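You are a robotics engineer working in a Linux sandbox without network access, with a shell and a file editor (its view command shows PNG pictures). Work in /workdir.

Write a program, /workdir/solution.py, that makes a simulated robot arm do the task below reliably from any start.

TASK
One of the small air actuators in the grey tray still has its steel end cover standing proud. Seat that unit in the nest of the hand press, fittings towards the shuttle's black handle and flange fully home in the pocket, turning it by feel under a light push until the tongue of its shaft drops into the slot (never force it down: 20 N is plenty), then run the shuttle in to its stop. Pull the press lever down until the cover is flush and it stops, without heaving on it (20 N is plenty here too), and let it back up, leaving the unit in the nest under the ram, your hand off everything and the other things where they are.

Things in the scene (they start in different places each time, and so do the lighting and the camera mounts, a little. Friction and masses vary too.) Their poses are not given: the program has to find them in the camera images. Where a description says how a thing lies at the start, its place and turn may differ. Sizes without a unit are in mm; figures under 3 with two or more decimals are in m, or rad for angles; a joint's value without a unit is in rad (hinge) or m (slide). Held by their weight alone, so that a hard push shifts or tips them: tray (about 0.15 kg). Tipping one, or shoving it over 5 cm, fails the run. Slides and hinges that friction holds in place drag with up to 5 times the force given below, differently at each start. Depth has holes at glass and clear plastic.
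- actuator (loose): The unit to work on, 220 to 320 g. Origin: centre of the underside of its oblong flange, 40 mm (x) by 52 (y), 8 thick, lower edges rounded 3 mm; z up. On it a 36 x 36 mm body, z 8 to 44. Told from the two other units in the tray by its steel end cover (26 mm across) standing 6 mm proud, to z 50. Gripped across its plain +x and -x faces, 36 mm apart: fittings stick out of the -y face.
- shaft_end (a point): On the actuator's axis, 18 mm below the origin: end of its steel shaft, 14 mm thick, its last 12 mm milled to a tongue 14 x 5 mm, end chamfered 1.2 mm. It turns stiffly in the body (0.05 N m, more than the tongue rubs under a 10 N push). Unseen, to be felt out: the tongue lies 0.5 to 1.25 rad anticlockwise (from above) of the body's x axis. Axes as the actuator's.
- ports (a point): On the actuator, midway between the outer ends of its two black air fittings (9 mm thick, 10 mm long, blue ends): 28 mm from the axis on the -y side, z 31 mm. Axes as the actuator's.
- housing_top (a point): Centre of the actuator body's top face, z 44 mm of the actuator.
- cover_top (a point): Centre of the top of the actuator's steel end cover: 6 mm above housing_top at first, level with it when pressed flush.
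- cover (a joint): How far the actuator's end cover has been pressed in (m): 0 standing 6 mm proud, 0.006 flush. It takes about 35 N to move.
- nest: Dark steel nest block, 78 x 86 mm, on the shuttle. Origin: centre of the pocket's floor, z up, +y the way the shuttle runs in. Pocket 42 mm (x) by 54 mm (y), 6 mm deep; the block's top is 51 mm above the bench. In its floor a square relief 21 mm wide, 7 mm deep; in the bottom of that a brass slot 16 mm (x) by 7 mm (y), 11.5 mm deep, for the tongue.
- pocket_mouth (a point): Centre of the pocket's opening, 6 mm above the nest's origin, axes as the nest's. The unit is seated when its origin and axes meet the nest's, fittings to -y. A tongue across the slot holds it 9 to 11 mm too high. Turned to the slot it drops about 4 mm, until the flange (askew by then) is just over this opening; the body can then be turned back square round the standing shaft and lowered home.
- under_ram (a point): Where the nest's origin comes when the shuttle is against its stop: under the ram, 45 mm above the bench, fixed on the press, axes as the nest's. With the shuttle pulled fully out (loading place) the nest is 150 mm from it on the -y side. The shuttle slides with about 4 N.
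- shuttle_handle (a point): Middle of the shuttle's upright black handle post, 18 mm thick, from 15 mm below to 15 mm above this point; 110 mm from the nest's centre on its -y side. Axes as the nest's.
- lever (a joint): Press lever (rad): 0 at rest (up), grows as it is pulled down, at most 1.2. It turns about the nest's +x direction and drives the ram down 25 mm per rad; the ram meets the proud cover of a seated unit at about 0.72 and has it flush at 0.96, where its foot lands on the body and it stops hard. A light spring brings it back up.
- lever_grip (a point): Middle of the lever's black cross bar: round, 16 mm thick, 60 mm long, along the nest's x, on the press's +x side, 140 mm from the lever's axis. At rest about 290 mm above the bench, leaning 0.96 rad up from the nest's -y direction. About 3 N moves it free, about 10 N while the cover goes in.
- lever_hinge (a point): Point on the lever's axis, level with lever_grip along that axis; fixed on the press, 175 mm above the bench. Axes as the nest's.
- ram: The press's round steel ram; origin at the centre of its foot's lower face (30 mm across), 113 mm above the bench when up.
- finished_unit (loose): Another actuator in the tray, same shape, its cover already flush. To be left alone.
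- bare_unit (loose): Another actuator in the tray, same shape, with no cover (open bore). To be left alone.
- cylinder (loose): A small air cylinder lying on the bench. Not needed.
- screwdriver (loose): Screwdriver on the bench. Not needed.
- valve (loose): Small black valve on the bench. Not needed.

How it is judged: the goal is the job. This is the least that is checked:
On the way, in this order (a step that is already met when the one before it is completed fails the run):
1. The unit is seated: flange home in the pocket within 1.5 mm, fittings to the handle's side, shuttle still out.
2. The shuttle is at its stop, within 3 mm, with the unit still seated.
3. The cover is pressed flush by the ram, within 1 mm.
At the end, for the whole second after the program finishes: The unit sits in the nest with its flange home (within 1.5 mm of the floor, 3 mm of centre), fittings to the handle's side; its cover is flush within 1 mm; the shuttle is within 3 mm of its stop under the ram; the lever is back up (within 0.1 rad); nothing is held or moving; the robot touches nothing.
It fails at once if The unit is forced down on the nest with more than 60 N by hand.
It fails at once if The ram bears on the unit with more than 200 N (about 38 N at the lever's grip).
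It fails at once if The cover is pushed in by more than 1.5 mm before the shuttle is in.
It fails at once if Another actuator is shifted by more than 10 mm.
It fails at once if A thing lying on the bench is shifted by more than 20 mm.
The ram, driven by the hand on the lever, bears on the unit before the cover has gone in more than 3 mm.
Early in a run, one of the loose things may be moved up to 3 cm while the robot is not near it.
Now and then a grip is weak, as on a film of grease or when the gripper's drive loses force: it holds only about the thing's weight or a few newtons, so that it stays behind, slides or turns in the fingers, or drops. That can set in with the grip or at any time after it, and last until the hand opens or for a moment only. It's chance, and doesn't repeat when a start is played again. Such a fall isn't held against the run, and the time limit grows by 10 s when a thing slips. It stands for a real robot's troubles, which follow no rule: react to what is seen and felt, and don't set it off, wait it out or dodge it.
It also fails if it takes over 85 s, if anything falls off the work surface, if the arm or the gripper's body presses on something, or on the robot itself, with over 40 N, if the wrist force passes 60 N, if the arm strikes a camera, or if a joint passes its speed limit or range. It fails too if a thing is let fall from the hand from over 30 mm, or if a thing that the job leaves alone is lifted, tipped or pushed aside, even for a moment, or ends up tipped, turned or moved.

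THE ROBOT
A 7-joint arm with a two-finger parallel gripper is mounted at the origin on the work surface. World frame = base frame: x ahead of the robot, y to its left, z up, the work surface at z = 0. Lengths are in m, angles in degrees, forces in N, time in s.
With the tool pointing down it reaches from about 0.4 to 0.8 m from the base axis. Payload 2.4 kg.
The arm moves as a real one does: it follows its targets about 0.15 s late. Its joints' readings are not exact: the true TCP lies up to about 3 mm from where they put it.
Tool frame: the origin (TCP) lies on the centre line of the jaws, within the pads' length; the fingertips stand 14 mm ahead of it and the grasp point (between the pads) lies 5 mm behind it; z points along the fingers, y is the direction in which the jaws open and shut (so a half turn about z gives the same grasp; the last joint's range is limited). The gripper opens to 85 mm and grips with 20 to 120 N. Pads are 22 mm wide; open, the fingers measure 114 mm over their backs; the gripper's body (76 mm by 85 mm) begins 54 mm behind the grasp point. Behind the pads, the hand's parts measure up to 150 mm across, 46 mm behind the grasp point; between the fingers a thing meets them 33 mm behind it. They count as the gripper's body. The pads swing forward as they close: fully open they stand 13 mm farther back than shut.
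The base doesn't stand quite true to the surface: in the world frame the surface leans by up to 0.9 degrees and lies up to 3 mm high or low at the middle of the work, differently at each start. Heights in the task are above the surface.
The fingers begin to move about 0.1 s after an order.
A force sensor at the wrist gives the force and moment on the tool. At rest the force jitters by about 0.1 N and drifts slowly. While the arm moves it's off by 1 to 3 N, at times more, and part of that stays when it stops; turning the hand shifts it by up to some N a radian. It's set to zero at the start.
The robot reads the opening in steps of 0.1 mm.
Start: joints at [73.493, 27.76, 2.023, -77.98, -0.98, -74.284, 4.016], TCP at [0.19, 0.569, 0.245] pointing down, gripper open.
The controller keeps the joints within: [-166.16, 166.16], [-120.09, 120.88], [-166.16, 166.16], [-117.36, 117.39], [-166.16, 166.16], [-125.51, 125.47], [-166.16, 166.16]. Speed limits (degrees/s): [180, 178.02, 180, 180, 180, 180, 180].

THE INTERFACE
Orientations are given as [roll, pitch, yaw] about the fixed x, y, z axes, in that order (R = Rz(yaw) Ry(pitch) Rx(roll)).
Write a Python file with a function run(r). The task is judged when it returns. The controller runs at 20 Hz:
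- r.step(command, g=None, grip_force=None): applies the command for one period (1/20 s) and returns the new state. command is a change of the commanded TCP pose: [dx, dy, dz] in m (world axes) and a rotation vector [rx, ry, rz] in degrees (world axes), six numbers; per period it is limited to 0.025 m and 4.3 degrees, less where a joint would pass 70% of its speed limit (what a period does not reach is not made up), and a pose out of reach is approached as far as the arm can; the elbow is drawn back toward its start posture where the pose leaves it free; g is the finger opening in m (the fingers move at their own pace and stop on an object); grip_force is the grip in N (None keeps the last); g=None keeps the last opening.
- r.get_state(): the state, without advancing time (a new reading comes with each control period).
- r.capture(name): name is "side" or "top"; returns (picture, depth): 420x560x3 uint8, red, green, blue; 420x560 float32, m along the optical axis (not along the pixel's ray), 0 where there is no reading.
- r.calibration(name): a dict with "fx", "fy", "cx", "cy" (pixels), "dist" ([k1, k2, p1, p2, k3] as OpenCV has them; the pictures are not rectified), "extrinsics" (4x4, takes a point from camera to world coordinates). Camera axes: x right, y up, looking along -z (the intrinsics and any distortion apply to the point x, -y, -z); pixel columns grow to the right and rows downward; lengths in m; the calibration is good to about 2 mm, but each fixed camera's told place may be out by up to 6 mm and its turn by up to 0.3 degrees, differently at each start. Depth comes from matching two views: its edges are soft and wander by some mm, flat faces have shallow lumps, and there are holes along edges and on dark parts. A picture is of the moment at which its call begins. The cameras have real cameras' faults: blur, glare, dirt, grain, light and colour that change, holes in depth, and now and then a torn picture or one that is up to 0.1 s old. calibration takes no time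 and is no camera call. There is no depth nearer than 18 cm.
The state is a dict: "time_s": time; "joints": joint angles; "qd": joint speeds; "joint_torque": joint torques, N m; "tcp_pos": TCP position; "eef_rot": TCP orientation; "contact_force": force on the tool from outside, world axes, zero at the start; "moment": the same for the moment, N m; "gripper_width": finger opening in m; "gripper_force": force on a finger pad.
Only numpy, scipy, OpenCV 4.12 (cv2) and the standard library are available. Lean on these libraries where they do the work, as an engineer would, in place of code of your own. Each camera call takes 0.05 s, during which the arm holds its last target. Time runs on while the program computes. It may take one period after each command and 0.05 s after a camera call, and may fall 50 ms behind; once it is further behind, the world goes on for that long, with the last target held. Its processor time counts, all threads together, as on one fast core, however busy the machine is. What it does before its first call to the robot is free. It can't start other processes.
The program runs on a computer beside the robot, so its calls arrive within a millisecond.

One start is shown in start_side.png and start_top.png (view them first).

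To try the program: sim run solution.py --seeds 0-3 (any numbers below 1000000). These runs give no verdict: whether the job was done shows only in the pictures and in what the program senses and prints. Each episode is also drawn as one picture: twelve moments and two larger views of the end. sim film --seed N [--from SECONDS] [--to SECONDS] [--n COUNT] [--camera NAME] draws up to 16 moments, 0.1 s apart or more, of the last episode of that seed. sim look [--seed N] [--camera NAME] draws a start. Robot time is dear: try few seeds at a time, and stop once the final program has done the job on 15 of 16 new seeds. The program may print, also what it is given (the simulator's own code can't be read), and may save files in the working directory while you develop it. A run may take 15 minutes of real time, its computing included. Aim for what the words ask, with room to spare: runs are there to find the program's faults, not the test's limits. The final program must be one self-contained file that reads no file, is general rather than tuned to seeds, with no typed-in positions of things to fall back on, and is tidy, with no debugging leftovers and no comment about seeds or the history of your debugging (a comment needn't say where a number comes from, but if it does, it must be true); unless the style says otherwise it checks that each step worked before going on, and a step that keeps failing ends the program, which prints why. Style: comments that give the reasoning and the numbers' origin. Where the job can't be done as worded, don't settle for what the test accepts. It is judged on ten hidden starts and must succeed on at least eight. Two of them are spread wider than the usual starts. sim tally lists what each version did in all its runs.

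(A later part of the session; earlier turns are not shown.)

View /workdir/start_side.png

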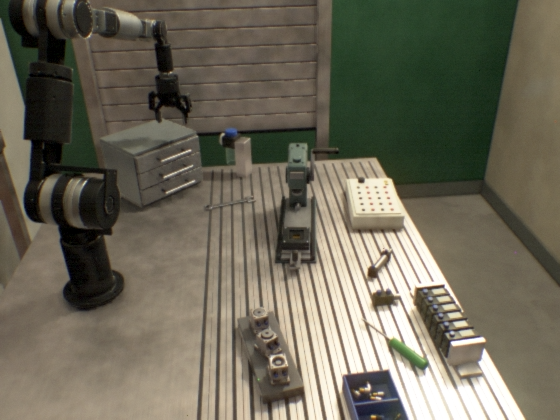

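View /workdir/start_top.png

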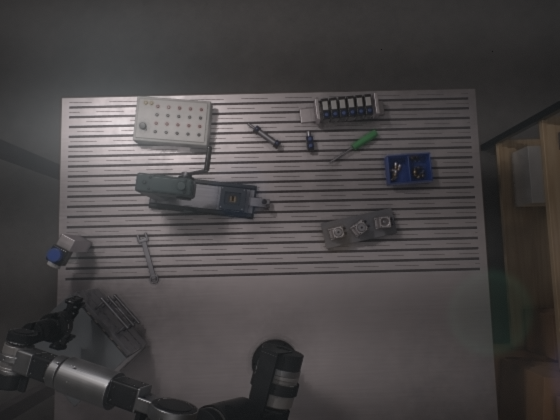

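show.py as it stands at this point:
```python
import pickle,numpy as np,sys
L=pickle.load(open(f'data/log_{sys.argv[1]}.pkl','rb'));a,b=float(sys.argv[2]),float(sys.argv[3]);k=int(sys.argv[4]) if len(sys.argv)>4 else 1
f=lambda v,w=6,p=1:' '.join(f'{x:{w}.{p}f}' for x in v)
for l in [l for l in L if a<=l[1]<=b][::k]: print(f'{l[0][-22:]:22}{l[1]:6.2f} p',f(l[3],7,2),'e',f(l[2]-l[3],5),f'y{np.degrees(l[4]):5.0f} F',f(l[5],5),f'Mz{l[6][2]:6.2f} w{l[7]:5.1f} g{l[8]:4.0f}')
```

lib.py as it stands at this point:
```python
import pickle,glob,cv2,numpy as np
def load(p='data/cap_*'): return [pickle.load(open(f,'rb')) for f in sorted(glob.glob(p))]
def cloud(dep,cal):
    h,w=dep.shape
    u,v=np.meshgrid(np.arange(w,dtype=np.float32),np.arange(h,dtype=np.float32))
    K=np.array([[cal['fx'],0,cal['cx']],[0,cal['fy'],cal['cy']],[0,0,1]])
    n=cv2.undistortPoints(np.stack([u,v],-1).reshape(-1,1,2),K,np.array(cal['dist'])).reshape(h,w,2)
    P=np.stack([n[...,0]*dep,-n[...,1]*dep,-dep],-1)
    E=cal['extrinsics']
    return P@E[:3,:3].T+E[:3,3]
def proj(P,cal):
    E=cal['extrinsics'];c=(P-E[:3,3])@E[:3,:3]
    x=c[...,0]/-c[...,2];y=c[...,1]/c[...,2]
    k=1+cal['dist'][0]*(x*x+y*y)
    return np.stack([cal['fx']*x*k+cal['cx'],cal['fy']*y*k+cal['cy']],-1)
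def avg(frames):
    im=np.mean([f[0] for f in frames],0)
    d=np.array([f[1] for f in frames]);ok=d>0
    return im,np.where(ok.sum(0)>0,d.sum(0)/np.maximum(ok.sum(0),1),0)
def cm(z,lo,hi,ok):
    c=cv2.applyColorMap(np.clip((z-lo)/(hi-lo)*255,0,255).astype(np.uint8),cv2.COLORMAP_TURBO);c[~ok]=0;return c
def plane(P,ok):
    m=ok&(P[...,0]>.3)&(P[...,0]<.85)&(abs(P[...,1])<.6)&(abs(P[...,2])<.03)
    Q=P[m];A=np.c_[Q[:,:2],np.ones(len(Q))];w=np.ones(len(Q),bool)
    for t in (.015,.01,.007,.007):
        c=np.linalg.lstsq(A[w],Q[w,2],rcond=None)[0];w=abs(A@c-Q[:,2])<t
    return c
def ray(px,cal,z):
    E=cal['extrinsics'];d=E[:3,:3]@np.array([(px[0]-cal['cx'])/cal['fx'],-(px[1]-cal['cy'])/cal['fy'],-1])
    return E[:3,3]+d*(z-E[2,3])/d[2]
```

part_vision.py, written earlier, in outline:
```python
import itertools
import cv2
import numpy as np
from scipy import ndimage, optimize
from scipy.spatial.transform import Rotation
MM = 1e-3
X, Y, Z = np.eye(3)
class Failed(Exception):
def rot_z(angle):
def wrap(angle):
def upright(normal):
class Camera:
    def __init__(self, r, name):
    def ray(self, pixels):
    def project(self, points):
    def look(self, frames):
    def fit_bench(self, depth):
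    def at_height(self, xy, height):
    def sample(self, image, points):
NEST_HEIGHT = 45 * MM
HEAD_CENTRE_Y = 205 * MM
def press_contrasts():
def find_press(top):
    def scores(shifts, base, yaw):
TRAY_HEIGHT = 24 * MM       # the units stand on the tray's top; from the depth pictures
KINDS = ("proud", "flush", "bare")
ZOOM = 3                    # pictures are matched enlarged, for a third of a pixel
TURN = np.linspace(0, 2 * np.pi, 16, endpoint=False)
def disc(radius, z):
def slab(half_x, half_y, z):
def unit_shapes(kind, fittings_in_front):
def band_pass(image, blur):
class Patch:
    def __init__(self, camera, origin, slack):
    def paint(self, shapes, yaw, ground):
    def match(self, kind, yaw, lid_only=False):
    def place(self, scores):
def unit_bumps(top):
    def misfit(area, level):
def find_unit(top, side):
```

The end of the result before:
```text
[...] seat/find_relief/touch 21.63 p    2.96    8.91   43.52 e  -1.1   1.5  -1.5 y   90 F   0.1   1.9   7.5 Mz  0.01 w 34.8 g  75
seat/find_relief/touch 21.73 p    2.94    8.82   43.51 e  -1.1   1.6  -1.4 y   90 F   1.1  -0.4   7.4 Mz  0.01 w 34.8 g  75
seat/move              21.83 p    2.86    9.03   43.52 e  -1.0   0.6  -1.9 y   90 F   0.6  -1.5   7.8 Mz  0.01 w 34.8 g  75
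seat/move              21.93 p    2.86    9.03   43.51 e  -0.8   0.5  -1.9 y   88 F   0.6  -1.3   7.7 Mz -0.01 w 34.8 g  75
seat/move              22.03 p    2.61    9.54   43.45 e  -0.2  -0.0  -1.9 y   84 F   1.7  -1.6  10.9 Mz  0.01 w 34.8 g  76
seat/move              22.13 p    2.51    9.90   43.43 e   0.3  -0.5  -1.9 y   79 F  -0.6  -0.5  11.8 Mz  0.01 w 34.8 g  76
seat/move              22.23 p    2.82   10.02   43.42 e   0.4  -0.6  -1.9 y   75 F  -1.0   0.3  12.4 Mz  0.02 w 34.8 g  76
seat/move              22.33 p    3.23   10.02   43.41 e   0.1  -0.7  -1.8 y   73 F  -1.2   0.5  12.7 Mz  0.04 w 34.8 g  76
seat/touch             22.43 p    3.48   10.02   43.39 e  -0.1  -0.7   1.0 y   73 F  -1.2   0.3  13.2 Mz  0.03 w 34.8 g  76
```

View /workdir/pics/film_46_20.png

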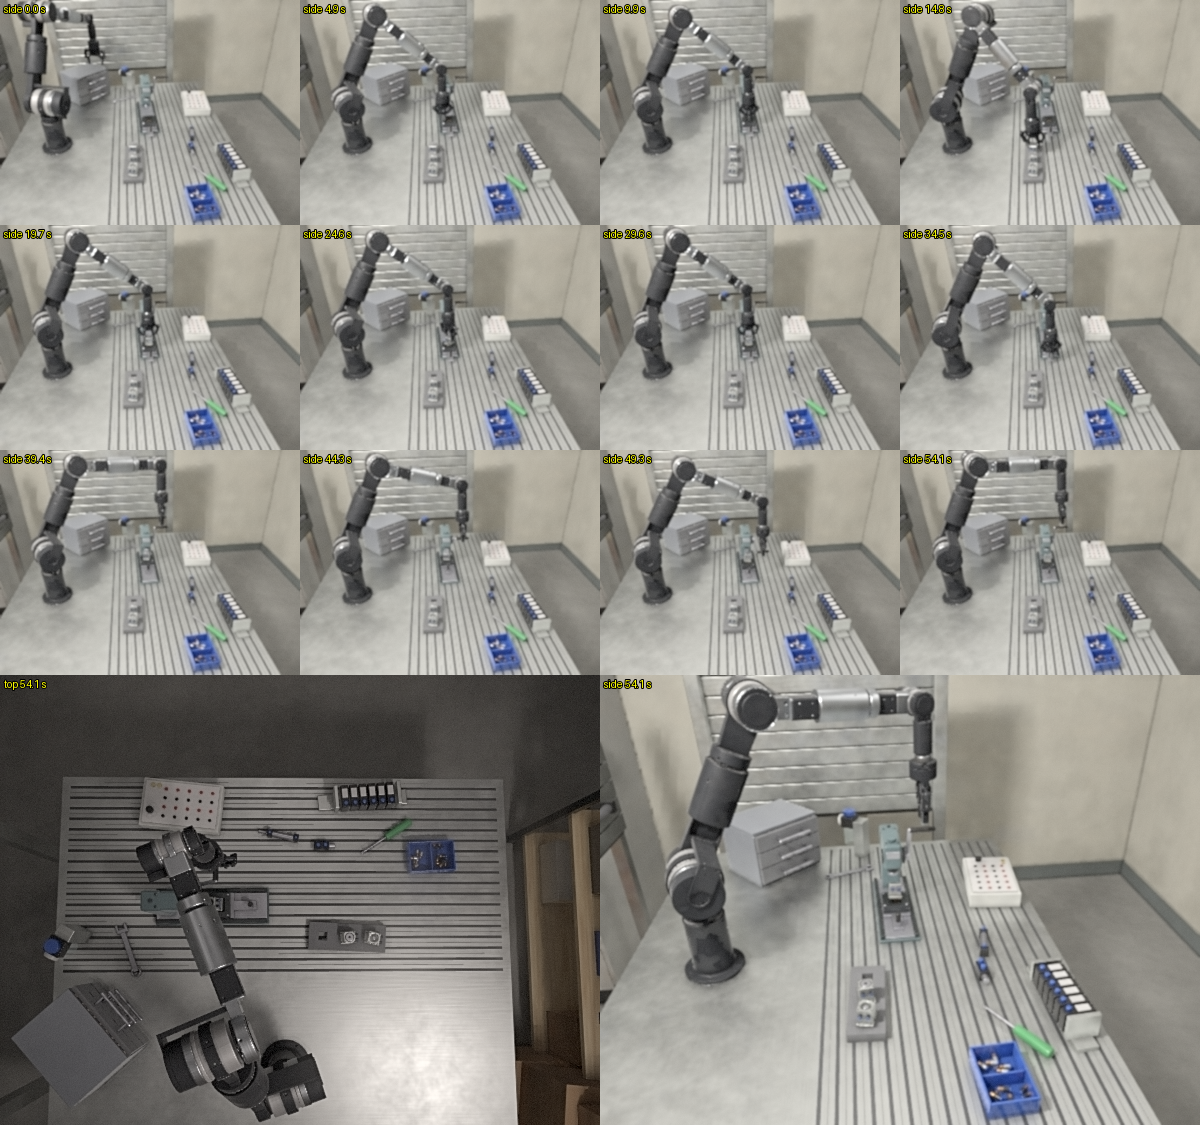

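```bash
cd /workdir; echo 18; python3 show.py 20119958 4 5.4 1;echo 23; python3 show.py 20220531 4.3 5.3 2; echo 17; python3 show.py 20176045 27 33 3; echo 20; python3 show.py 20212045 22.5 30.4 6; python3 show.py 20212045 42 50 4;  echo 22; python3 show.py 20281130 43.4 49 5; sim film --seed 17 --from 22 --to 33 --n 4
```

```text
18
feel_nest/tare          4.00 p  -31.00    0.19   31.23 e   1.0  -0.2   1.8 y   90 F  -0.1  -0.1   0.2 Mz  0.01 w  0.0 g   0
feel_nest/tare          4.05 p  -30.98    0.20   31.23 e   1.0  -0.2   1.8 y   90 F  -0.0  -0.1   0.3 Mz  0.00 w  0.0 g   0
feel_nest/touch         4.10 p  -30.97    0.20   31.22 e   1.0  -0.2   1.2 y   90 F  -0.0  -0.0   0.0 Mz -0.00 w  0.0 g   0
feel_nest/touch         4.15 p  -30.91    0.23   31.14 e   0.9  -0.2   0.7 y   90 F  -0.0  -0.0   0.0 Mz  0.01 w  0.0 g   0
feel_nest/touch         4.20 p  -30.93    0.23   30.86 e   0.9  -0.2   0.3 y   90 F  -0.0   0.1  -0.1 Mz -0.00 w  0.0 g   0
feel_nest/touch         4.25 p  -31.02    0.18   30.40 e   1.0  -0.2   0.2 y   90 F   0.0   0.0  -0.3 Mz -0.02 w  0.0 g   0
feel_nest/touch         4.30 p  -31.07    0.04   29.84 e   1.1  -0.0   0.2 y   90 F  -0.1   0.1   0.0 Mz  0.03 w  0.0 g   0
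feel_nest/touch         4.35 p  -31.09   -0.13   29.26 e   1.1   0.1   0.1 y   90 F  -0.0  -0.0  -0.0 Mz  0.02 w  0.0 g   0
feel_nest/touch         4.40 p  -31.08   -0.30   28.68 e   1.1   0.3   0.1 y   90 F   0.0   0.1  -0.1 Mz -0.00 w  0.0 g   0
feel_nest/touch         4.45 p  -31.05   -0.47   28.10 e   1.1   0.5   0.1 y   90 F   0.1  -0.0  -0.4 Mz -0.00 w  0.0 g   0
feel_nest/touch         4.50 p  -31.02   -0.63   27.53 e   1.0   0.6   0.1 y   90 F  -0.1   0.0   0.1 Mz -0.01 w  0.0 g   0
feel_nest/touch         4.55 p  -30.99   -0.79   26.97 e   1.0   0.8   0.0 y   90 F   0.0   0.1  -0.2 Mz -0.01 w  0.0 g   0
feel_nest/touch         4.60 p  -30.96   -0.90   26.40 e   1.0   0.9   0.0 y   90 F   0.1   0.0  -0.1 Mz -0.02 w  0.0 g   0
feel_nest/touch         4.65 p  -30.97   -0.81   25.79 e   1.0   0.8   0.0 y   90 F  -0.0   0.0  -0.3 Mz  0.01 w  0.0 g   0
feel_nest/touch         4.70 p  -30.99   -0.65   25.15 e   1.0   0.7   0.0 y   90 F  -0.0   0.1  -0.2 Mz  0.00 w  0.0 g   0
feel_nest/touch         4.75 p  -31.01   -0.52   24.53 e   1.0   0.5   0.1 y   90 F  -0.1   0.1  -0.4 Mz -0.01 w  0.0 g   0
feel_nest/touch         4.80 p  -31.02   -0.43   23.91 e   1.0   0.4   0.1 y   90 F  -0.0   0.1  -0.3 Mz -0.01 w  0.0 g   0
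feel_nest/touch         4.85 p  -31.03   -0.37   23.30 e   1.0   0.4   0.1 y   90 F   0.1   0.1  -0.2 Mz -0.00 w  0.0 g   0
feel_nest/touch         4.90 p  -31.03   -0.34   22.70 e   1.0   0.3   0.1 y   90 F  -0.0   0.1  -0.1 Mz -0.00 w  0.0 g   0
feel_nest/touch         4.95 p  -31.01   -0.33   22.35 e   1.0   0.3  -0.2 y   90 F  -2.9   1.1  22.2 Mz  0.01 w  0.0 g  11
feel_nest/touch         5.00 p  -31.01   -0.33   22.32 e   1.0   0.3   1.0 y   90 F  -3.8   0.5  28.3 Mz -0.01 w  0.0 g  14
feel_nest/touch         5.05 p  -31.01   -0.32   22.32 e   1.0   0.3   1.0 y   90 F  -3.7   0.0  28.7 Mz  0.00 w  0.0 g  15
feel_nest/touch         5.10 p  -31.01   -0.33   22.32 e   1.0   0.3   1.0 y   90 F  -3.8   0.0  28.7 Mz -0.01 w  0.0 g  15
feel_nest/move          5.15 p  -31.01   -0.32   22.32 e   1.4   0.3   1.4 y   90 F  -3.8   0.1  28.8 Mz -0.00 w  0.0 g  15
feel_nest/move/wait     5.20 p  -31.01   -0.32   22.32 e  -0.0   0.0  -0.0 y   90 F  -3.8   0.1  28.8 Mz  0.00 w  0.0 g  15
feel_nest/move/wait     5.25 p  -31.02   -0.32   22.32 e   0.0  -0.0   0.0 y   90 F  -3.5  -1.2  28.8 Mz -0.00 w  0.0 g  15
feel_nest/move/wait     5.30 p  -31.01   -0.33   22.33 e  -0.0   0.0  -0.0 y   90 F  -4.1  -0.8  26.5 Mz -0.00 w  0.0 g  13
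feel_nest/move/wait     5.35 p  -31.01   -0.34   22.32 e  -0.0   0.0  -0.0 y   90 F  -4.5  -0.4  28.4 Mz -0.01 w  0.0 g  14
23
feel_nest/touch         4.31 p  -31.14   -0.35   28.55 e   1.1   0.3   0.2 y   90 F  -0.0  -0.0   0.1 Mz -0.00 w  0.0 g   0
feel_nest/touch         4.41 p  -31.15   -0.37   27.34 e   1.1   0.4   0.3 y   90 F   0.0  -0.0  -0.0 Mz -0.00 w  0.0 g   0
feel_nest/touch         4.51 p  -31.16   -0.33   26.14 e   1.2   0.3   0.3 y   90 F   0.0  -0.0   0.1 Mz  0.01 w  0.0 g   0
feel_nest/touch         4.61 p  -31.16   -0.31   24.96 e   1.2   0.3   0.2 y   90 F   0.0  -0.1  -0.0 Mz -0.01 w  0.0 g   0
feel_nest/touch         4.71 p  -31.16   -0.29   23.77 e   1.2   0.3   0.2 y   90 F  -0.1   0.0   0.2 Mz -0.01 w  0.0 g   0
feel_nest/touch         4.81 p  -31.15   -0.29   22.76 e   1.2   0.3   0.0 y   90 F  -2.6  -0.2  13.7 Mz  0.00 w  0.0 g   7
feel_nest/touch         4.91 p  -31.14   -0.29   22.72 e   1.1   0.3   1.0 y   90 F  -3.6   0.3  20.7 Mz  0.01 w  0.0 g  10
feel_nest/move          5.01 p  -31.14   -0.29   22.72 e   1.5   0.3   1.4 y   90 F  -3.6   0.3  20.8 Mz  0.01 w  0.0 g  10
feel_nest/move/wait     5.11 p  -31.13   -0.29   22.72 e  -0.0  -0.0   0.0 y   90 F  -4.1   0.2  21.3 Mz -0.00 w  0.0 g  11
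feel_nest/move/wait     5.21 p  -31.13   -0.30   22.67 e  -0.0   0.0   0.1 y   90 F  -5.5   1.0  30.7 Mz  0.00 w  0.0 g  15
17
seat/find_relief/touch 27.02 p    7.96   -0.57   42.22 e  -0.0   1.5  -0.2 y   90 F   0.1   0.0  -0.1 Mz -0.02 w 35.2 g  55
seat/find_relief/touch 27.18 p    8.03    1.42   42.55 e  -0.1   1.0  -0.6 y   90 F  -0.1   0.1  -0.3 Mz -0.00 w 35.2 g  55
seat/find_relief/touch 27.32 p    8.20    3.00   42.90 e  -0.3   1.0  -0.9 y   90 F   0.1  -0.2  -0.3 Mz -0.01 w 35.2 g  55
seat/find_relief/touch 27.48 p    8.25    4.16   42.97 e  -0.3   1.3  -1.0 y   90 F  -0.0  -0.9   0.1 Mz -0.00 w 35.2 g  54
seat/find_relief/touch 27.62 p    8.15    5.81   42.60 e  -0.2   1.2  -0.6 y   90 F   0.1  -0.8   0.0 Mz -0.00 w 35.2 g  55
seat/find_relief/touch 27.77 p    8.09    7.35   42.41 e  -0.2   1.1  -0.4 y   90 F   0.1  -1.0   0.8 Mz -0.02 w 35.1 g  55
seat/find_relief/touch 27.93 p    8.15    8.39   42.51 e  -0.2   0.1  -0.5 y   90 F  -0.4  -1.6   2.3 Mz -0.01 w 35.1 g  55
seat/find_relief/touch 28.07 p    8.16    8.47   42.52 e  -0.2  -1.1  -0.5 y   90 F  -0.3  -1.6   2.5 Mz -0.00 w 35.1 g  55
seat/find_relief/touch 28.23 p    8.18    8.42   42.52 e  -0.3  -2.5  -0.5 y   90 F  -0.4  -0.5   2.1 Mz -0.01 w 35.1 g  55
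seat/find_relief/touch 28.38 p    8.49    7.39   42.51 e  -0.6  -3.0  -0.5 y   90 F  -0.1   0.4   2.6 Mz -0.03 w 35.1 g  55
seat/find_relief/touch 28.52 p    8.62    5.85   42.25 e  -0.7  -3.0  -0.3 y   90 F   0.2   1.0   6.3 Mz  0.00 w 35.1 g  55
seat/find_relief/touch 28.68 p    8.33    4.19   42.19 e  -0.4  -2.8  -0.2 y   90 F   0.5   0.7   4.7 Mz  0.01 w 35.1 g  55
seat/find_relief/touch 28.82 p    7.60    2.00   41.75 e   0.3  -2.1   0.2 y   90 F   0.0  -0.2   0.4 Mz -0.00 w 35.1 g  55
seat/find_relief/touch 28.98 p    7.55    0.36   41.78 e   0.4  -2.0   0.2 y   90 F  -0.3   0.9   1.1 Mz -0.02 w 35.1 g  55
seat/find_relief/touch 29.12 p    7.93   -1.12   42.22 e   0.0  -2.0  -0.2 y   90 F  -0.6   1.0   2.0 Mz -0.01 w 35.1 g  55
seat/find_relief/touch 29.27 p    8.08   -2.59   42.46 e  -0.2  -2.0  -0.5 y   90 F  -0.7   1.3   3.4 Mz -0.02 w 35.1 g  55
seat/find_relief/touch 29.43 p    8.17   -3.91   42.54 e  -0.2  -0.7  -0.6 y   90 F  -0.8   1.4   4.6 Mz -0.02 w 35.1 g  55
seat/find_relief/move  29.57 p    8.19   -4.16   42.60 e  -0.3  -0.5   3.1 y   90 F  -0.6   1.0   2.7 Mz -0.01 w 35.1 g  55
seat/find_relief/move  29.73 p    6.72   -4.79   45.47 e   1.2   0.2   6.3 y   90 F  -0.2   0.3  -0.5 Mz -0.00 w 35.1 g  55
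seat/find_relief/move  29.88 p    7.69   -5.56   51.01 e   0.2  -6.5   0.8 y   90 F   0.2   0.3   0.3 Mz -0.01 w 35.1 g  55
eat/find_relief/settle 30.02 p    9.13  -11.28   52.67 e  -1.2  -2.3  -0.9 y   90 F   0.1  -0.1  -0.1 Mz -0.02 w 35.1 g  55
eat/find_relief/settle 30.18 p    8.68  -13.53   52.36 e  -0.8  -0.0  -0.6 y   90 F   0.0  -0.1  -0.1 Mz -0.02 w 35.1 g  55
seat/find_relief/tare  30.32 p    8.39  -13.65   52.19 e  -0.5   0.1  -0.4 y   90 F   0.1   0.0  -0.2 Mz -0.01 w 35.1 g  55
seat/find_relief/touch 30.48 p    8.20  -13.59   52.08 e  -0.3   0.1  -1.3 y   90 F   0.0  -0.1   0.2 Mz  0.02 w 35.1 g  55
seat/find_relief/touch 30.62 p    7.91  -13.70   51.78 e   0.0   0.2  -2.5 y   90 F  -0.0  -0.1   0.1 Mz  0.01 w 35.1 g  55
seat/find_relief/touch 30.77 p    8.24  -13.67   50.53 e  -0.3   0.1  -2.7 y   90 F  -0.1   0.0   1.0 Mz  0.01 w 35.1 g  55
seat/find_relief/touch 30.93 p    8.39  -13.55   49.75 e  -0.5   0.0   1.4 y   90 F  -1.3   0.7   7.8 Mz -0.01 w 35.1 g  57
seat/find_relief/move  31.07 p    7.77  -13.72   50.10 e   0.2   0.2   1.6 y   90 F   0.1   0.3   0.7 Mz -0.01 w 35.1 g  56
seat/find_relief/touch 31.23 p    7.04  -13.48   50.65 e   0.9   0.4   1.1 y   90 F  -0.1   0.1  -0.2 Mz -0.02 w 35.1 g  56
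seat/find_relief/touch 31.38 p    7.45  -13.11   51.32 e   0.5   1.6   0.4 y   90 F  -0.0   0.1  -0.4 Mz -0.01 w 35.1 g  56
seat/find_relief/touch 31.52 p    7.97  -11.93   51.81 e  -0.0   1.9  -0.1 y   90 F   0.0  -0.1   0.2 Mz -0.01 w 35.1 g  56
seat/find_relief/touch 31.68 p    8.07  -10.00   52.13 e  -0.1   1.5  -0.4 y   90 F  -0.1   0.1  -0.1 Mz  0.00 w 35.1 g  56
seat/find_relief/touch 31.82 p    8.15   -8.19   52.44 e  -0.2   1.1  -0.7 y   90 F  -0.1   0.1  -0.0 Mz -0.01 w 35.1 g  56
seat/find_relief/touch 31.98 p    8.23   -6.53   52.72 e  -0.3   1.0  -1.0 y   90 F  -0.1   0.1  -0.2 Mz -0.01 w 35.1 g  56
seat/find_relief/touch 32.12 p    8.23   -5.01   52.66 e  -0.3   1.0  -0.9 y   90 F  -0.0   0.1  -0.2 Mz -0.01 w 35.1 g  56
seat/find_relief/touch 32.27 p    8.11   -3.56   52.29 e  -0.2   1.0  -0.5 y   90 F   0.0  -0.0  -0.1 Mz -0.02 w 35.1 g  56
seat/find_relief/touch 32.42 p    8.08   -2.09   52.15 e  -0.2   0.6  -0.4 y   90 F  -0.1  -0.0  -0.1 Mz -0.01 w 35.1 g  56
seat/find_relief/touch 32.58 p    8.06   -1.24   52.10 e  -0.1  -0.3  -0.4 y   90 F  -0.1   0.1  -0.0 Mz -0.02 w 35.1 g  56
20
seat/touch             22.53 p    3.38   10.02   43.61 e  -0.0  -0.7   0.8 y   73 F   1.2   0.3   5.7 Mz  0.03 w 34.8 g  75
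seat                   22.83 p    2.52    9.75   44.11 e   0.8  -0.4  -0.5 y   73 F   0.1   0.0  -0.2 Mz  0.02 w 34.8 g  75
seat                   23.13 p    3.34    9.91   44.26 e   0.3  -0.7  -1.8 y   69 F   0.1   0.1  -0.5 Mz  0.03 w 34.8 g  75
seat                   23.43 p    4.25    9.13   43.65 e  -0.1  -0.1  -2.2 y   63 F  -0.8   0.0   3.9 Mz  0.02 w 34.8 g  75
seat                   23.73 p    5.10    9.10   43.56 e  -0.5  -0.3  -2.2 y   57 F  -1.0   0.3   5.5 Mz  0.03 w 34.8 g  75
seat                   24.03 p    5.89    8.96   43.54 e  -0.9  -0.5  -2.2 y   51 F  -0.9   0.5   5.9 Mz  0.04 w 34.8 g  75
seat                   24.33 p    6.23    8.80   43.50 e  -0.8  -0.7  -2.2 y   45 F  -1.4   0.8   6.1 Mz  0.06 w 34.8 g  75
seat                   24.63 p    6.47    8.50   43.46 e  -0.7  -0.8  -2.1 y   39 F  -1.7   0.9   5.8 Mz  0.06 w 34.8 g  75
seat                   24.93 p    6.70    8.12   43.39 e  -0.6  -0.8  -2.1 y   33 F  -1.7   1.1   5.9 Mz  0.06 w 34.8 g  75
seat                   25.23 p    6.80    7.83   43.34 e  -0.5  -1.0  -2.0 y   27 F  -2.4   1.3   6.4 Mz  0.08 w 34.8 g  75
seat                   25.53 p    6.84    7.40   43.32 e  -0.4  -1.0  -2.0 y   21 F  -2.5   1.2   6.3 Mz  0.06 w 34.8 g  75
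seat                   25.83 p    6.87    6.89   43.31 e  -0.5  -1.0  -2.0 y   15 F  -2.4   1.2   6.0 Mz  0.06 w 34.8 g  75
seat                   26.13 p    6.93    6.35   43.29 e  -0.5  -1.0  -2.0 y    9 F  -2.2   1.2   5.6 Mz  0.07 w 34.8 g  75
seat/rest              26.43 p    7.02    5.79   43.26 e  -0.6  -0.9  -2.0 y    4 F  -1.9   1.1   5.5 Mz  0.09 w 34.8 g  75
seat/rest              26.73 p    7.28    5.67   42.97 e  -1.2  -0.7  -1.4 y    4 F  -4.2   0.5  12.1 Mz  0.09 w 34.8 g  76
seat/rest              27.03 p    6.96    5.63   43.15 e  -1.1  -0.7  -1.1 y    4 F  -0.0   0.9   6.6 Mz  0.07 w 34.8 g  75
seat                   27.33 p    6.42    5.77   44.11 e  -0.2   0.4   0.0 y   19 F   0.2   0.0  -0.1 Mz  0.08 w 34.8 g  75
seat                   27.63 p    5.61    6.76   44.26 e   0.0   0.6  -0.1 y   34 F   0.2   0.0  -0.2 Mz  0.05 w 34.8 g  74
seat                   27.93 p    4.89    7.82   44.26 e  -0.1   0.5  -0.1 y   49 F   0.1   0.0  -0.3 Mz  0.05 w 34.8 g  74
seat                   28.23 p    3.91    8.66   44.27 e  -0.2   0.4  -0.1 y   64 F   0.1  -0.0  -0.1 Mz  0.04 w 34.8 g  74
seat                   28.53 p    2.74    9.23   44.27 e  -0.3   0.3  -0.1 y   79 F   0.0   0.0  -0.1 Mz  0.03 w 34.8 g  74
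seat/wait              28.83 p    1.46    9.53   44.29 e   0.0   0.1  -0.1 y   90 F   0.0   0.1  -0.3 Mz  0.02 w 34.8 g  74
seat/rest              29.13 p    0.79    9.18   44.43 e   0.7   0.4  -1.2 y   90 F  -0.0  -0.0  -0.1 Mz  0.02 w 34.8 g  74
seat/rest              29.43 p    1.57    9.73   43.62 e  -0.1  -0.1  -2.2 y   90 F  -1.2  -0.1   6.0 Mz  0.02 w 34.8 g  75
seat/rest              29.73 p    1.83    9.79   43.44 e  -0.6  -0.2  -2.1 y   90 F  -2.5  -0.6  11.5 Mz  0.00 w 34.8 g  76
seat/fingers           30.03 p    1.60   10.06   44.05 e  -0.3  -0.5  -0.6 y   90 F   0.0  -0.2   0.0 Mz  0.00 w 34.8 g  75
seat/fingers           30.33 p    1.65   10.05   44.50 e  -0.4  -0.5  -1.1 y   90 F  -0.1  -0.0   2.6 Mz  0.01 w 55.1 g   0
pull                   42.03 p   87.04   57.74  241.38 e  -0.1  -5.0  -4.3 y    0 F   0.4   2.3  -1.4 Mz -0.05 w 15.1 g  28
pull                   42.23 p   87.04   51.40  236.44 e  -0.1  -6.3  -6.1 y    0 F  -0.7   5.8   3.1 Mz -0.04 w 15.1 g  29
pull                   42.43 p   87.00   43.76  230.24 e  -0.1  -4.2  -5.4 y    0 F  -1.4   5.2   4.6 Mz -0.01 w 15.1 g  28
pull                   42.63 p   86.99   38.06  224.24 e  -0.3  -4.0  -5.2 y    0 F  -1.3   5.0   5.0 Mz -0.05 w 15.1 g  28
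pull                   42.83 p   86.95   33.09  218.24 e  -0.3  -4.0  -5.3 y    0 F  -0.9   5.8   5.0 Mz -0.04 w 15.1 g  29
pull                   43.03 p   86.95   29.14  212.92 e  -0.4  -3.9  -5.4 y    0 F  -1.8   7.3  10.0 Mz -0.06 w 15.1 g  30
pull                   43.23 p   86.93   26.25  208.77 e  -0.7  -3.5  -4.7 y    0 F  -1.6   8.1  10.4 Mz -0.07 w 15.1 g  30
pull                   43.43 p   86.90   24.05  205.36 e  -0.8  -3.5  -4.7 y    0 F  -1.0   7.6  10.6 Mz -0.07 w 15.1 g  30
pull                   43.63 p   86.88   22.00  202.01 e  -0.8  -3.5  -4.9 y    0 F  -0.9   8.2  10.6 Mz -0.06 w 15.1 g  30
pull                   43.83 p   86.87   20.13  198.79 e  -0.8  -3.4  -5.3 y    0 F  -0.8   8.2  10.4 Mz -0.05 w 15.1 g  30
pull                   44.03 p   86.86   18.42  195.65 e  -0.9  -3.4  -6.0 y    0 F  -0.8   8.6  10.6 Mz -0.06 w 15.1 g  30
pull                   44.23 p   86.85   16.73  192.39 e  -0.9  -3.0  -6.6 y    0 F  -1.1   8.0   9.9 Mz -0.05 w 15.1 g  30
pull                   44.43 p   86.85   14.87  188.51 e  -1.0  -2.6  -6.7 y    0 F  -1.3   7.5  11.9 Mz -0.05 w 15.1 g  31
pull                   44.63 p   86.85   13.42  185.29 e  -1.2  -2.2  -6.3 y    0 F  -1.5   7.3  14.1 Mz -0.06 w 15.1 g  31
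pull                   44.83 p   86.85   12.41  182.92 e  -1.4  -2.0  -6.2 y    0 F  -1.5   7.2  15.2 Mz -0.04 w 15.1 g  31
pull                   45.03 p   86.85   11.69  181.13 e  -1.5  -1.9  -6.1 y    0 F  -1.5   7.1  16.7 Mz -0.06 w 15.1 g  32
pull                   45.23 p   86.84   11.17  179.86 e  -1.7  -1.7  -5.7 y    0 F  -1.4   7.2  17.8 Mz -0.05 w 15.1 g  32
pull                   45.43 p   86.84   10.85  179.04 e  -1.8  -1.5  -5.3 y    0 F  -1.0   7.2  18.2 Mz -0.07 w 15.1 g  32
pull                   45.63 p   86.83   10.60  178.38 e  -1.8  -1.5  -5.3 y    0 F  -0.7   6.9  17.0 Mz -0.06 w 15.1 g  32
pull                   45.83 p   86.81   10.25  177.49 e  -1.8  -1.5  -5.7 y    0 F  -0.0   6.7  13.4 Mz -0.08 w 15.1 g  31
pull                   46.03 p   86.81    9.48  175.41 e  -1.8  -1.5  -6.8 y    0 F  -0.4   6.7  15.4 Mz -0.03 w 15.1 g  32
pull                   46.23 p   86.82    8.79  173.38 e  -1.8  -1.2  -6.1 y    0 F  -0.9   6.3  17.4 Mz -0.04 w 15.1 g  32
pull                   46.43 p   86.81    8.46  172.42 e  -1.9  -0.9  -5.5 y    0 F  -0.8   5.9  15.5 Mz -0.05 w 15.1 g  32
pull                   46.63 p   86.78    7.60  169.85 e  -1.8  -0.9  -6.9 y    0 F   0.6   5.7  12.2 Mz -0.02 w 15.1 g  32
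pull                   46.83 p   86.78    6.54  166.33 e  -1.8  -0.6  -7.0 y    0 F  -0.1   5.3  14.3 Mz -0.02 w 15.1 g  32
pull                   47.03 p   86.77    5.57  162.87 e  -1.8  -0.2  -6.8 y    0 F  -0.1   4.7  14.1 Mz -0.02 w 15.1 g  32
pull                   47.23 p   86.76    4.68  159.37 e  -1.8   0.1  -7.0 y    0 F   0.2   4.2  12.2 Mz -0.03 w 15.1 g  32
pull                   47.43 p   86.75    3.75  155.27 e  -1.8   0.4  -7.4 y    0 F   0.3   3.6  12.6 Mz -0.03 w 15.1 g  32
pull                   47.63 p   86.74    2.86  150.78 e  -1.8   0.8  -7.4 y    0 F   0.3   2.9  11.1 Mz -0.03 w 15.1 g  32
pull                   47.83 p   86.73    2.07  146.08 e  -1.8   1.2  -7.4 y    0 F   0.2   2.5  11.4 Mz -0.02 w 15.1 g  32
pull                   48.03 p   86.73    1.42  141.28 e  -1.8   1.6  -7.5 y    0 F   0.1   2.1  11.3 Mz -0.03 w 15.1 g  33
pull                   48.23 p   86.72    0.91  136.33 e  -1.8   2.0  -7.6 y    0 F   0.1   1.5  11.4 Mz -0.02 w 15.1 g  33
pull                   48.43 p   86.71    0.55  131.30 e  -1.7   2.3  -7.5 y    0 F   0.0   1.1  11.2 Mz -0.03 w 15.1 g  33
pull                   48.63 p   86.70    0.36  126.29 e  -1.7   2.7  -7.5 y    0 F   0.0   0.6  11.3 Mz -0.02 w 15.1 g  33
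pull                   48.83 p   86.70    0.31  121.29 e  -1.7   3.1  -7.5 y    0 F  -0.1   0.4  11.5 Mz -0.04 w 15.1 g  33
pull                   49.03 p   86.69    0.43  116.24 e  -1.7   3.5  -7.4 y    0 F  -0.2   0.8  11.2 Mz -0.02 w 15.1 g  34
pull                   49.23 p   86.67    0.74  110.79 e  -1.7   4.2  -6.9 y    0 F   0.4   1.2   6.8 Mz  0.00 w 15.1 g  33
pull                   49.43 p   86.67    1.22  105.72 e  -1.7   5.0  -6.7 y    0 F   0.1   1.3   7.6 Mz  0.02 w 15.1 g  34
pull                   49.63 p   86.66    1.72  101.52 e  -1.7   3.8   4.0 y    0 F   1.1   0.6   6.4 Mz  0.02 w 15.1 g  34
pull                   49.83 p   86.60    0.58  110.97 e  -0.9   3.7  12.5 y    0 F   4.8  -3.8   1.0 Mz  0.00 w 15.1 g  33
22
pull                   43.44 p   85.86   49.45  238.29 e  -0.2  -0.6  -0.8 y    0 F   0.8   1.8  -1.9 Mz -0.21 w 15.1 g  28
pull                   43.69 p   85.80   44.83  234.73 e  -0.1  -6.7  -6.0 y    0 F  -0.9   5.0   2.8 Mz -0.22 w 15.1 g  28
pull                   43.94 p   85.62   35.04  226.94 e  -0.1  -4.6  -5.5 y    0 F  -1.8   4.4   4.0 Mz -0.21 w 15.1 g  28
pull                   44.19 p   85.50   27.48  219.05 e  -0.4  -4.3  -5.5 y    0 F  -1.9   4.6   4.0 Mz -0.24 w 15.1 g  28
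pull                   44.44 p   85.37   20.59  210.99 e  -0.5  -3.7  -5.8 y    0 F  -1.3   4.5   4.0 Mz -0.19 w 15.1 g  28
pull                   44.69 p   85.26   14.73  202.49 e  -0.5  -3.5  -6.1 y    0 F  -0.3   4.3   3.6 Mz -0.22 w 15.1 g  28
pull                   44.94 p   85.16    9.43  194.35 e  -0.4  -3.0  -7.2 y    0 F  -0.2   4.7   4.7 Mz -0.21 w 15.1 g  28
pull                   45.19 p   85.07    4.55  184.57 e  -0.3  -2.2  -6.7 y    0 F  -0.5   3.9   5.3 Mz -0.22 w 15.1 g  28
pull                   45.44 p   84.99    0.66  174.84 e  -0.2  -1.7  -6.6 y    0 F  -0.7   3.8   5.1 Mz -0.21 w 15.1 g  28
pull                   45.69 p   84.94   -2.01  166.77 e  -0.1  -0.7  -4.6 y    0 F  -0.8   3.6   5.4 Mz -0.21 w 15.1 g  29
pull                   45.94 p   84.91   -3.71  160.69 e  -0.2  -0.3  -4.6 y    0 F  -0.9   3.4   5.9 Mz -0.22 w 15.1 g  29
pull                   46.19 p   84.91   -4.94  155.47 e  -0.3  -0.2  -5.5 y    0 F  -2.6   3.4  12.1 Mz -0.22 w 15.1 g  30
pull                   46.44 p   84.88   -6.02  150.11 e  -0.8  -0.0  -5.8 y    0 F  -1.8   3.3  12.3 Mz -0.25 w 15.1 g  30
pull                   46.69 p   84.85   -6.95  144.57 e  -1.0   0.3  -5.9 y    0 F  -1.1   2.9  11.9 Mz -0.24 w 15.1 g  30
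pull                   46.94 p   84.83   -7.68  138.90 e  -1.0   0.7  -6.0 y    0 F  -0.8   2.4  12.6 Mz -0.24 w 15.1 g  30
pull                   47.19 p   84.81   -8.20  133.17 e  -1.1   1.2  -5.9 y    0 F  -0.9   2.3  12.3 Mz -0.23 w 15.1 g  30
pull                   47.44 p   84.80   -8.51  127.49 e  -1.1   1.7  -6.1 y    0 F  -0.8   1.7  12.6 Mz -0.22 w 15.1 g  31
pull                   47.69 p   84.79   -8.61  121.72 e  -1.1   2.2  -6.0 y    0 F  -0.8   1.1  12.2 Mz -0.23 w 15.1 g  31
pull                   47.94 p   84.84   -8.62  119.75 e  -1.8   2.6  -3.6 y    0 F  -4.2   0.5  26.8 Mz -0.24 w 15.1 g  32
pull                   48.19 p   84.80   -8.63  120.73 e  -2.6   2.5  -1.9 y    0 F  -0.3  -0.6  15.6 Mz -0.23 w 15.1 g  31
pull                   48.44 p   84.79   -8.63  120.44 e  -2.4   2.6  -4.8 y    0 F   0.6   0.1  19.4 Mz -0.22 w 15.1 g  32
pull                   48.69 p   84.81   -8.62  120.13 e  -2.4   2.6  -3.3 y    0 F  -1.3  -0.1  22.8 Mz -0.25 w 15.1 g  32
pull                   48.94 p   84.69   -8.67  123.35 e  -2.0   3.2  11.9 y    0 F   7.7  -1.0   2.7 Mz -0.22 w 15.1 g  30
picture: /workdir/pics/part_0_17.png
```

View /workdir/pics/part_0_17.png

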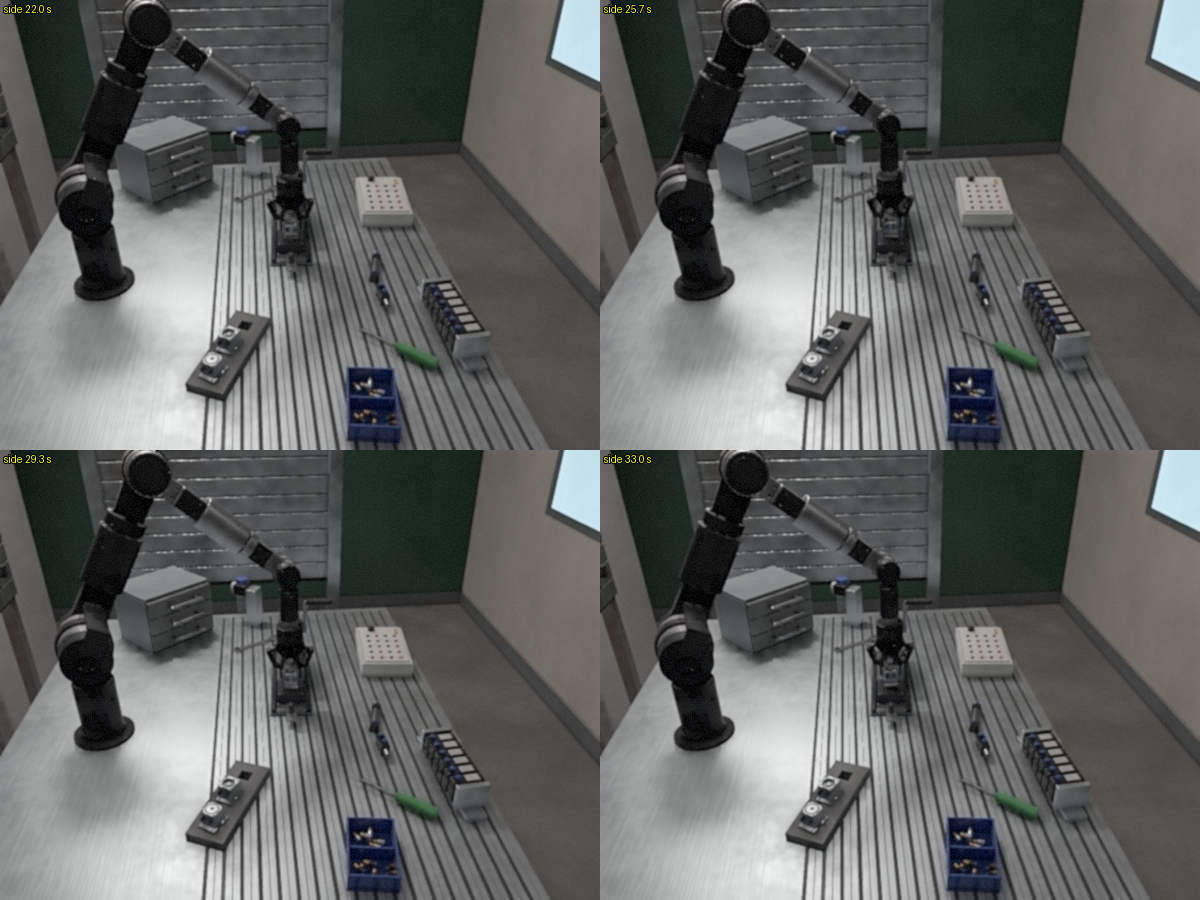

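```bash
cd /workdir; python3 show.py 20212045 20.8 21.2 1; python3 show.py 20176045 16.6 16.95 1; cat > tb.py <<'E'
from lib import *
import part_vision as V
class R:
    def __init__(s,d): s.d=d;s.i=0
    def calibration(s,n): return s.d[n+'_cal']
    def capture(s,n): s.i+=1;return s.d[n][s.i%len(s.d[n])]
for i,d in enumerate(load()):
    top=V.Camera(R(d),'top');top.look(6);n,yaw=V.find_press(top);A=top.level@V.rot_z(yaw)
    ys=np.arange(15,80,.5)
    def line(y): return top.sample(top.image,n+np.stack(np.broadcast_arrays(np.arange(62,112,4.),y[:,None],245.),-1)*1e-3@A.T)
    s=sum(np.tanh((line(ys+k*11)-line(ys+k*5.5))/.5).mean(1) for k in (-1,1))/2
    print(i,n[:2].round(3),ys[s.argmax()],s.max().round(2),s[abs(ys-ys[s.argmax()])>6].max().round(2))
E
python3 tb.py
```

```text
seat/find_relief/touch 20.83 p    1.98    6.52   42.80 e  -0.1   2.1  -0.7 y   90 F   0.0   0.0  -0.2 Mz -0.01 w 35.2 g  69
seat/find_relief/touch 20.88 p    2.04    7.19   42.93 e  -0.2   1.9  -0.9 y   90 F  -0.1  -0.0  -0.3 Mz -0.00 w 34.9 g  79
seat/find_relief/touch 20.93 p    2.07    7.83   43.04 e  -0.2   1.8  -1.0 y   90 F  -0.2  -0.4   0.2 Mz  0.01 w 35.5 g  38
seat/find_relief/touch 20.98 p    2.11    8.46   43.17 e  -0.2   1.6  -1.1 y   90 F  -0.1  -0.1   0.4 Mz  0.01 w 35.7 g  25
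seat/find_relief/touch 21.03 p    2.16    9.08   43.33 e  -0.3   1.5  -1.3 y   90 F  -0.4  -0.4   1.9 Mz  0.01 w 35.7 g  23
seat/find_relief/touch 21.08 p    2.20    9.65   43.46 e  -0.3   1.4  -1.4 y   90 F  -0.5  -0.5   1.9 Mz  0.01 w 35.7 g  23
seat/find_relief/touch 21.13 p    2.22   10.22   43.59 e  -0.4   1.4  -1.5 y   90 F  -1.4  -1.8   7.9 Mz  0.02 w 34.8 g  75
seat/find_relief/touch 21.18 p    2.33   10.41   43.72 e  -0.5  -1.2  -1.7 y   90 F  -0.5  -2.7   2.2 Mz -0.01 w 34.8 g  75
pick                   16.62 p -109.90 -355.72    8.01 e   0.3  -0.8   5.6 y   75 F  -0.2  -0.2  -2.9 Mz  0.03 w 35.1 g  70
pick                   16.68 p -110.32 -355.06    9.06 e   0.7  -1.4   6.2 y   75 F  -0.1   0.1  -2.7 Mz -0.00 w 35.1 g  70
pick                   16.73 p -110.67 -354.84   10.60 e   1.1  -1.7   6.4 y   75 F  -0.2   0.2  -3.0 Mz  0.02 w 35.1 g  70
pick                   16.77 p -110.69 -355.06   12.57 e   1.1  -1.4   6.1 y   75 F  -0.1   0.1  -2.7 Mz  0.00 w 35.2 g  60
pick                   16.82 p -110.40 -355.44   14.72 e   0.8  -1.0   5.7 y   75 F   0.1  -0.0  -2.8 Mz -0.00 w 35.2 g  56
pick                   16.88 p -110.07 -355.76   16.85 e   0.5  -0.7   5.2 y   75 F  -0.0  -0.0  -2.8 Mz -0.01 w 35.2 g  55
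pick                   16.93 p -109.83 -355.92   18.84 e   0.2  -0.6   4.9 y   75 F  -0.0  -0.0  -2.7 Mz  0.02 w 35.2 g  55
0 [0.498 0.181] 59.0 0.76 0.16
1 [0.505 0.032] 51.0 0.94 0.15
2 [0.504 0.13 ] 64.0 0.68 0.12
3 [0.622 0.074] 49.5 0.79 0.16
4 [0.531 0.154] 57.0 0.84 0.46
5 [0.481 0.003] 64.0 0.85 0.2
6 [0.471 0.149] 60.0 0.86 0.19
7 [0.452 0.156] 68.0 0.95 0.11
8 [0.589 0.036] 55.0 0.86 0.07
9 [0.611 0.103] 64.0 0.84 0.2
10 [0.531 0.092] 65.0 0.8 0.2
11 [0.526 0.057] 66.5 0.8 0.07
12 [0.482 0.213] 62.0 0.93 0.32
13 [0.468 0.039] 51.0 0.9 0.19
14 [0.463 0.159] 59.0 0.9 0.32
15 [0.556 0.143] 66.5 0.81 0.41
16 [ 0.567 -0.037] 67.0 0.89 0.32
17 [0.515 0.046] 58.5 0.86 0.42
18 [0.442 0.012] 62.5 0.88 0.13
19 [0.508 0.111] 55.5 0.83 0.33
20 [0.51  0.127] 56.5 0.93 0.11
21 [0.539 0.167] 50.5 0.96 0.29
22 [0.488 0.085] 59.0 0.87 0.07
23 [0.516 0.197] 57.5 0.93 0.19
24 [0.615 0.039] 55.5 0.75 0.19
25 [0.477 0.136] 68.5 0.9 0.11
26 [0.453 0.194] 63.5 0.95 0.47
27 [0.439 0.122] 52.0 0.93 0.21
28 [0.481 0.06 ] 66.0 0.95 0.1
29 [0.577 0.028] 57.5 0.87 0.31
30 [0.511 0.099] 57.5 0.88 0.07
31 [0.443 0.197] 63.0 0.84 0.39
32 [0.447 0.125] 55.5 0.73 0.17
33 [0.58  0.101] 58.0 0.85 0.21
34 [0.494 0.079] 63.0 0.89 0.32
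35 [0.575 0.002] 67.5 0.81 0.25
```

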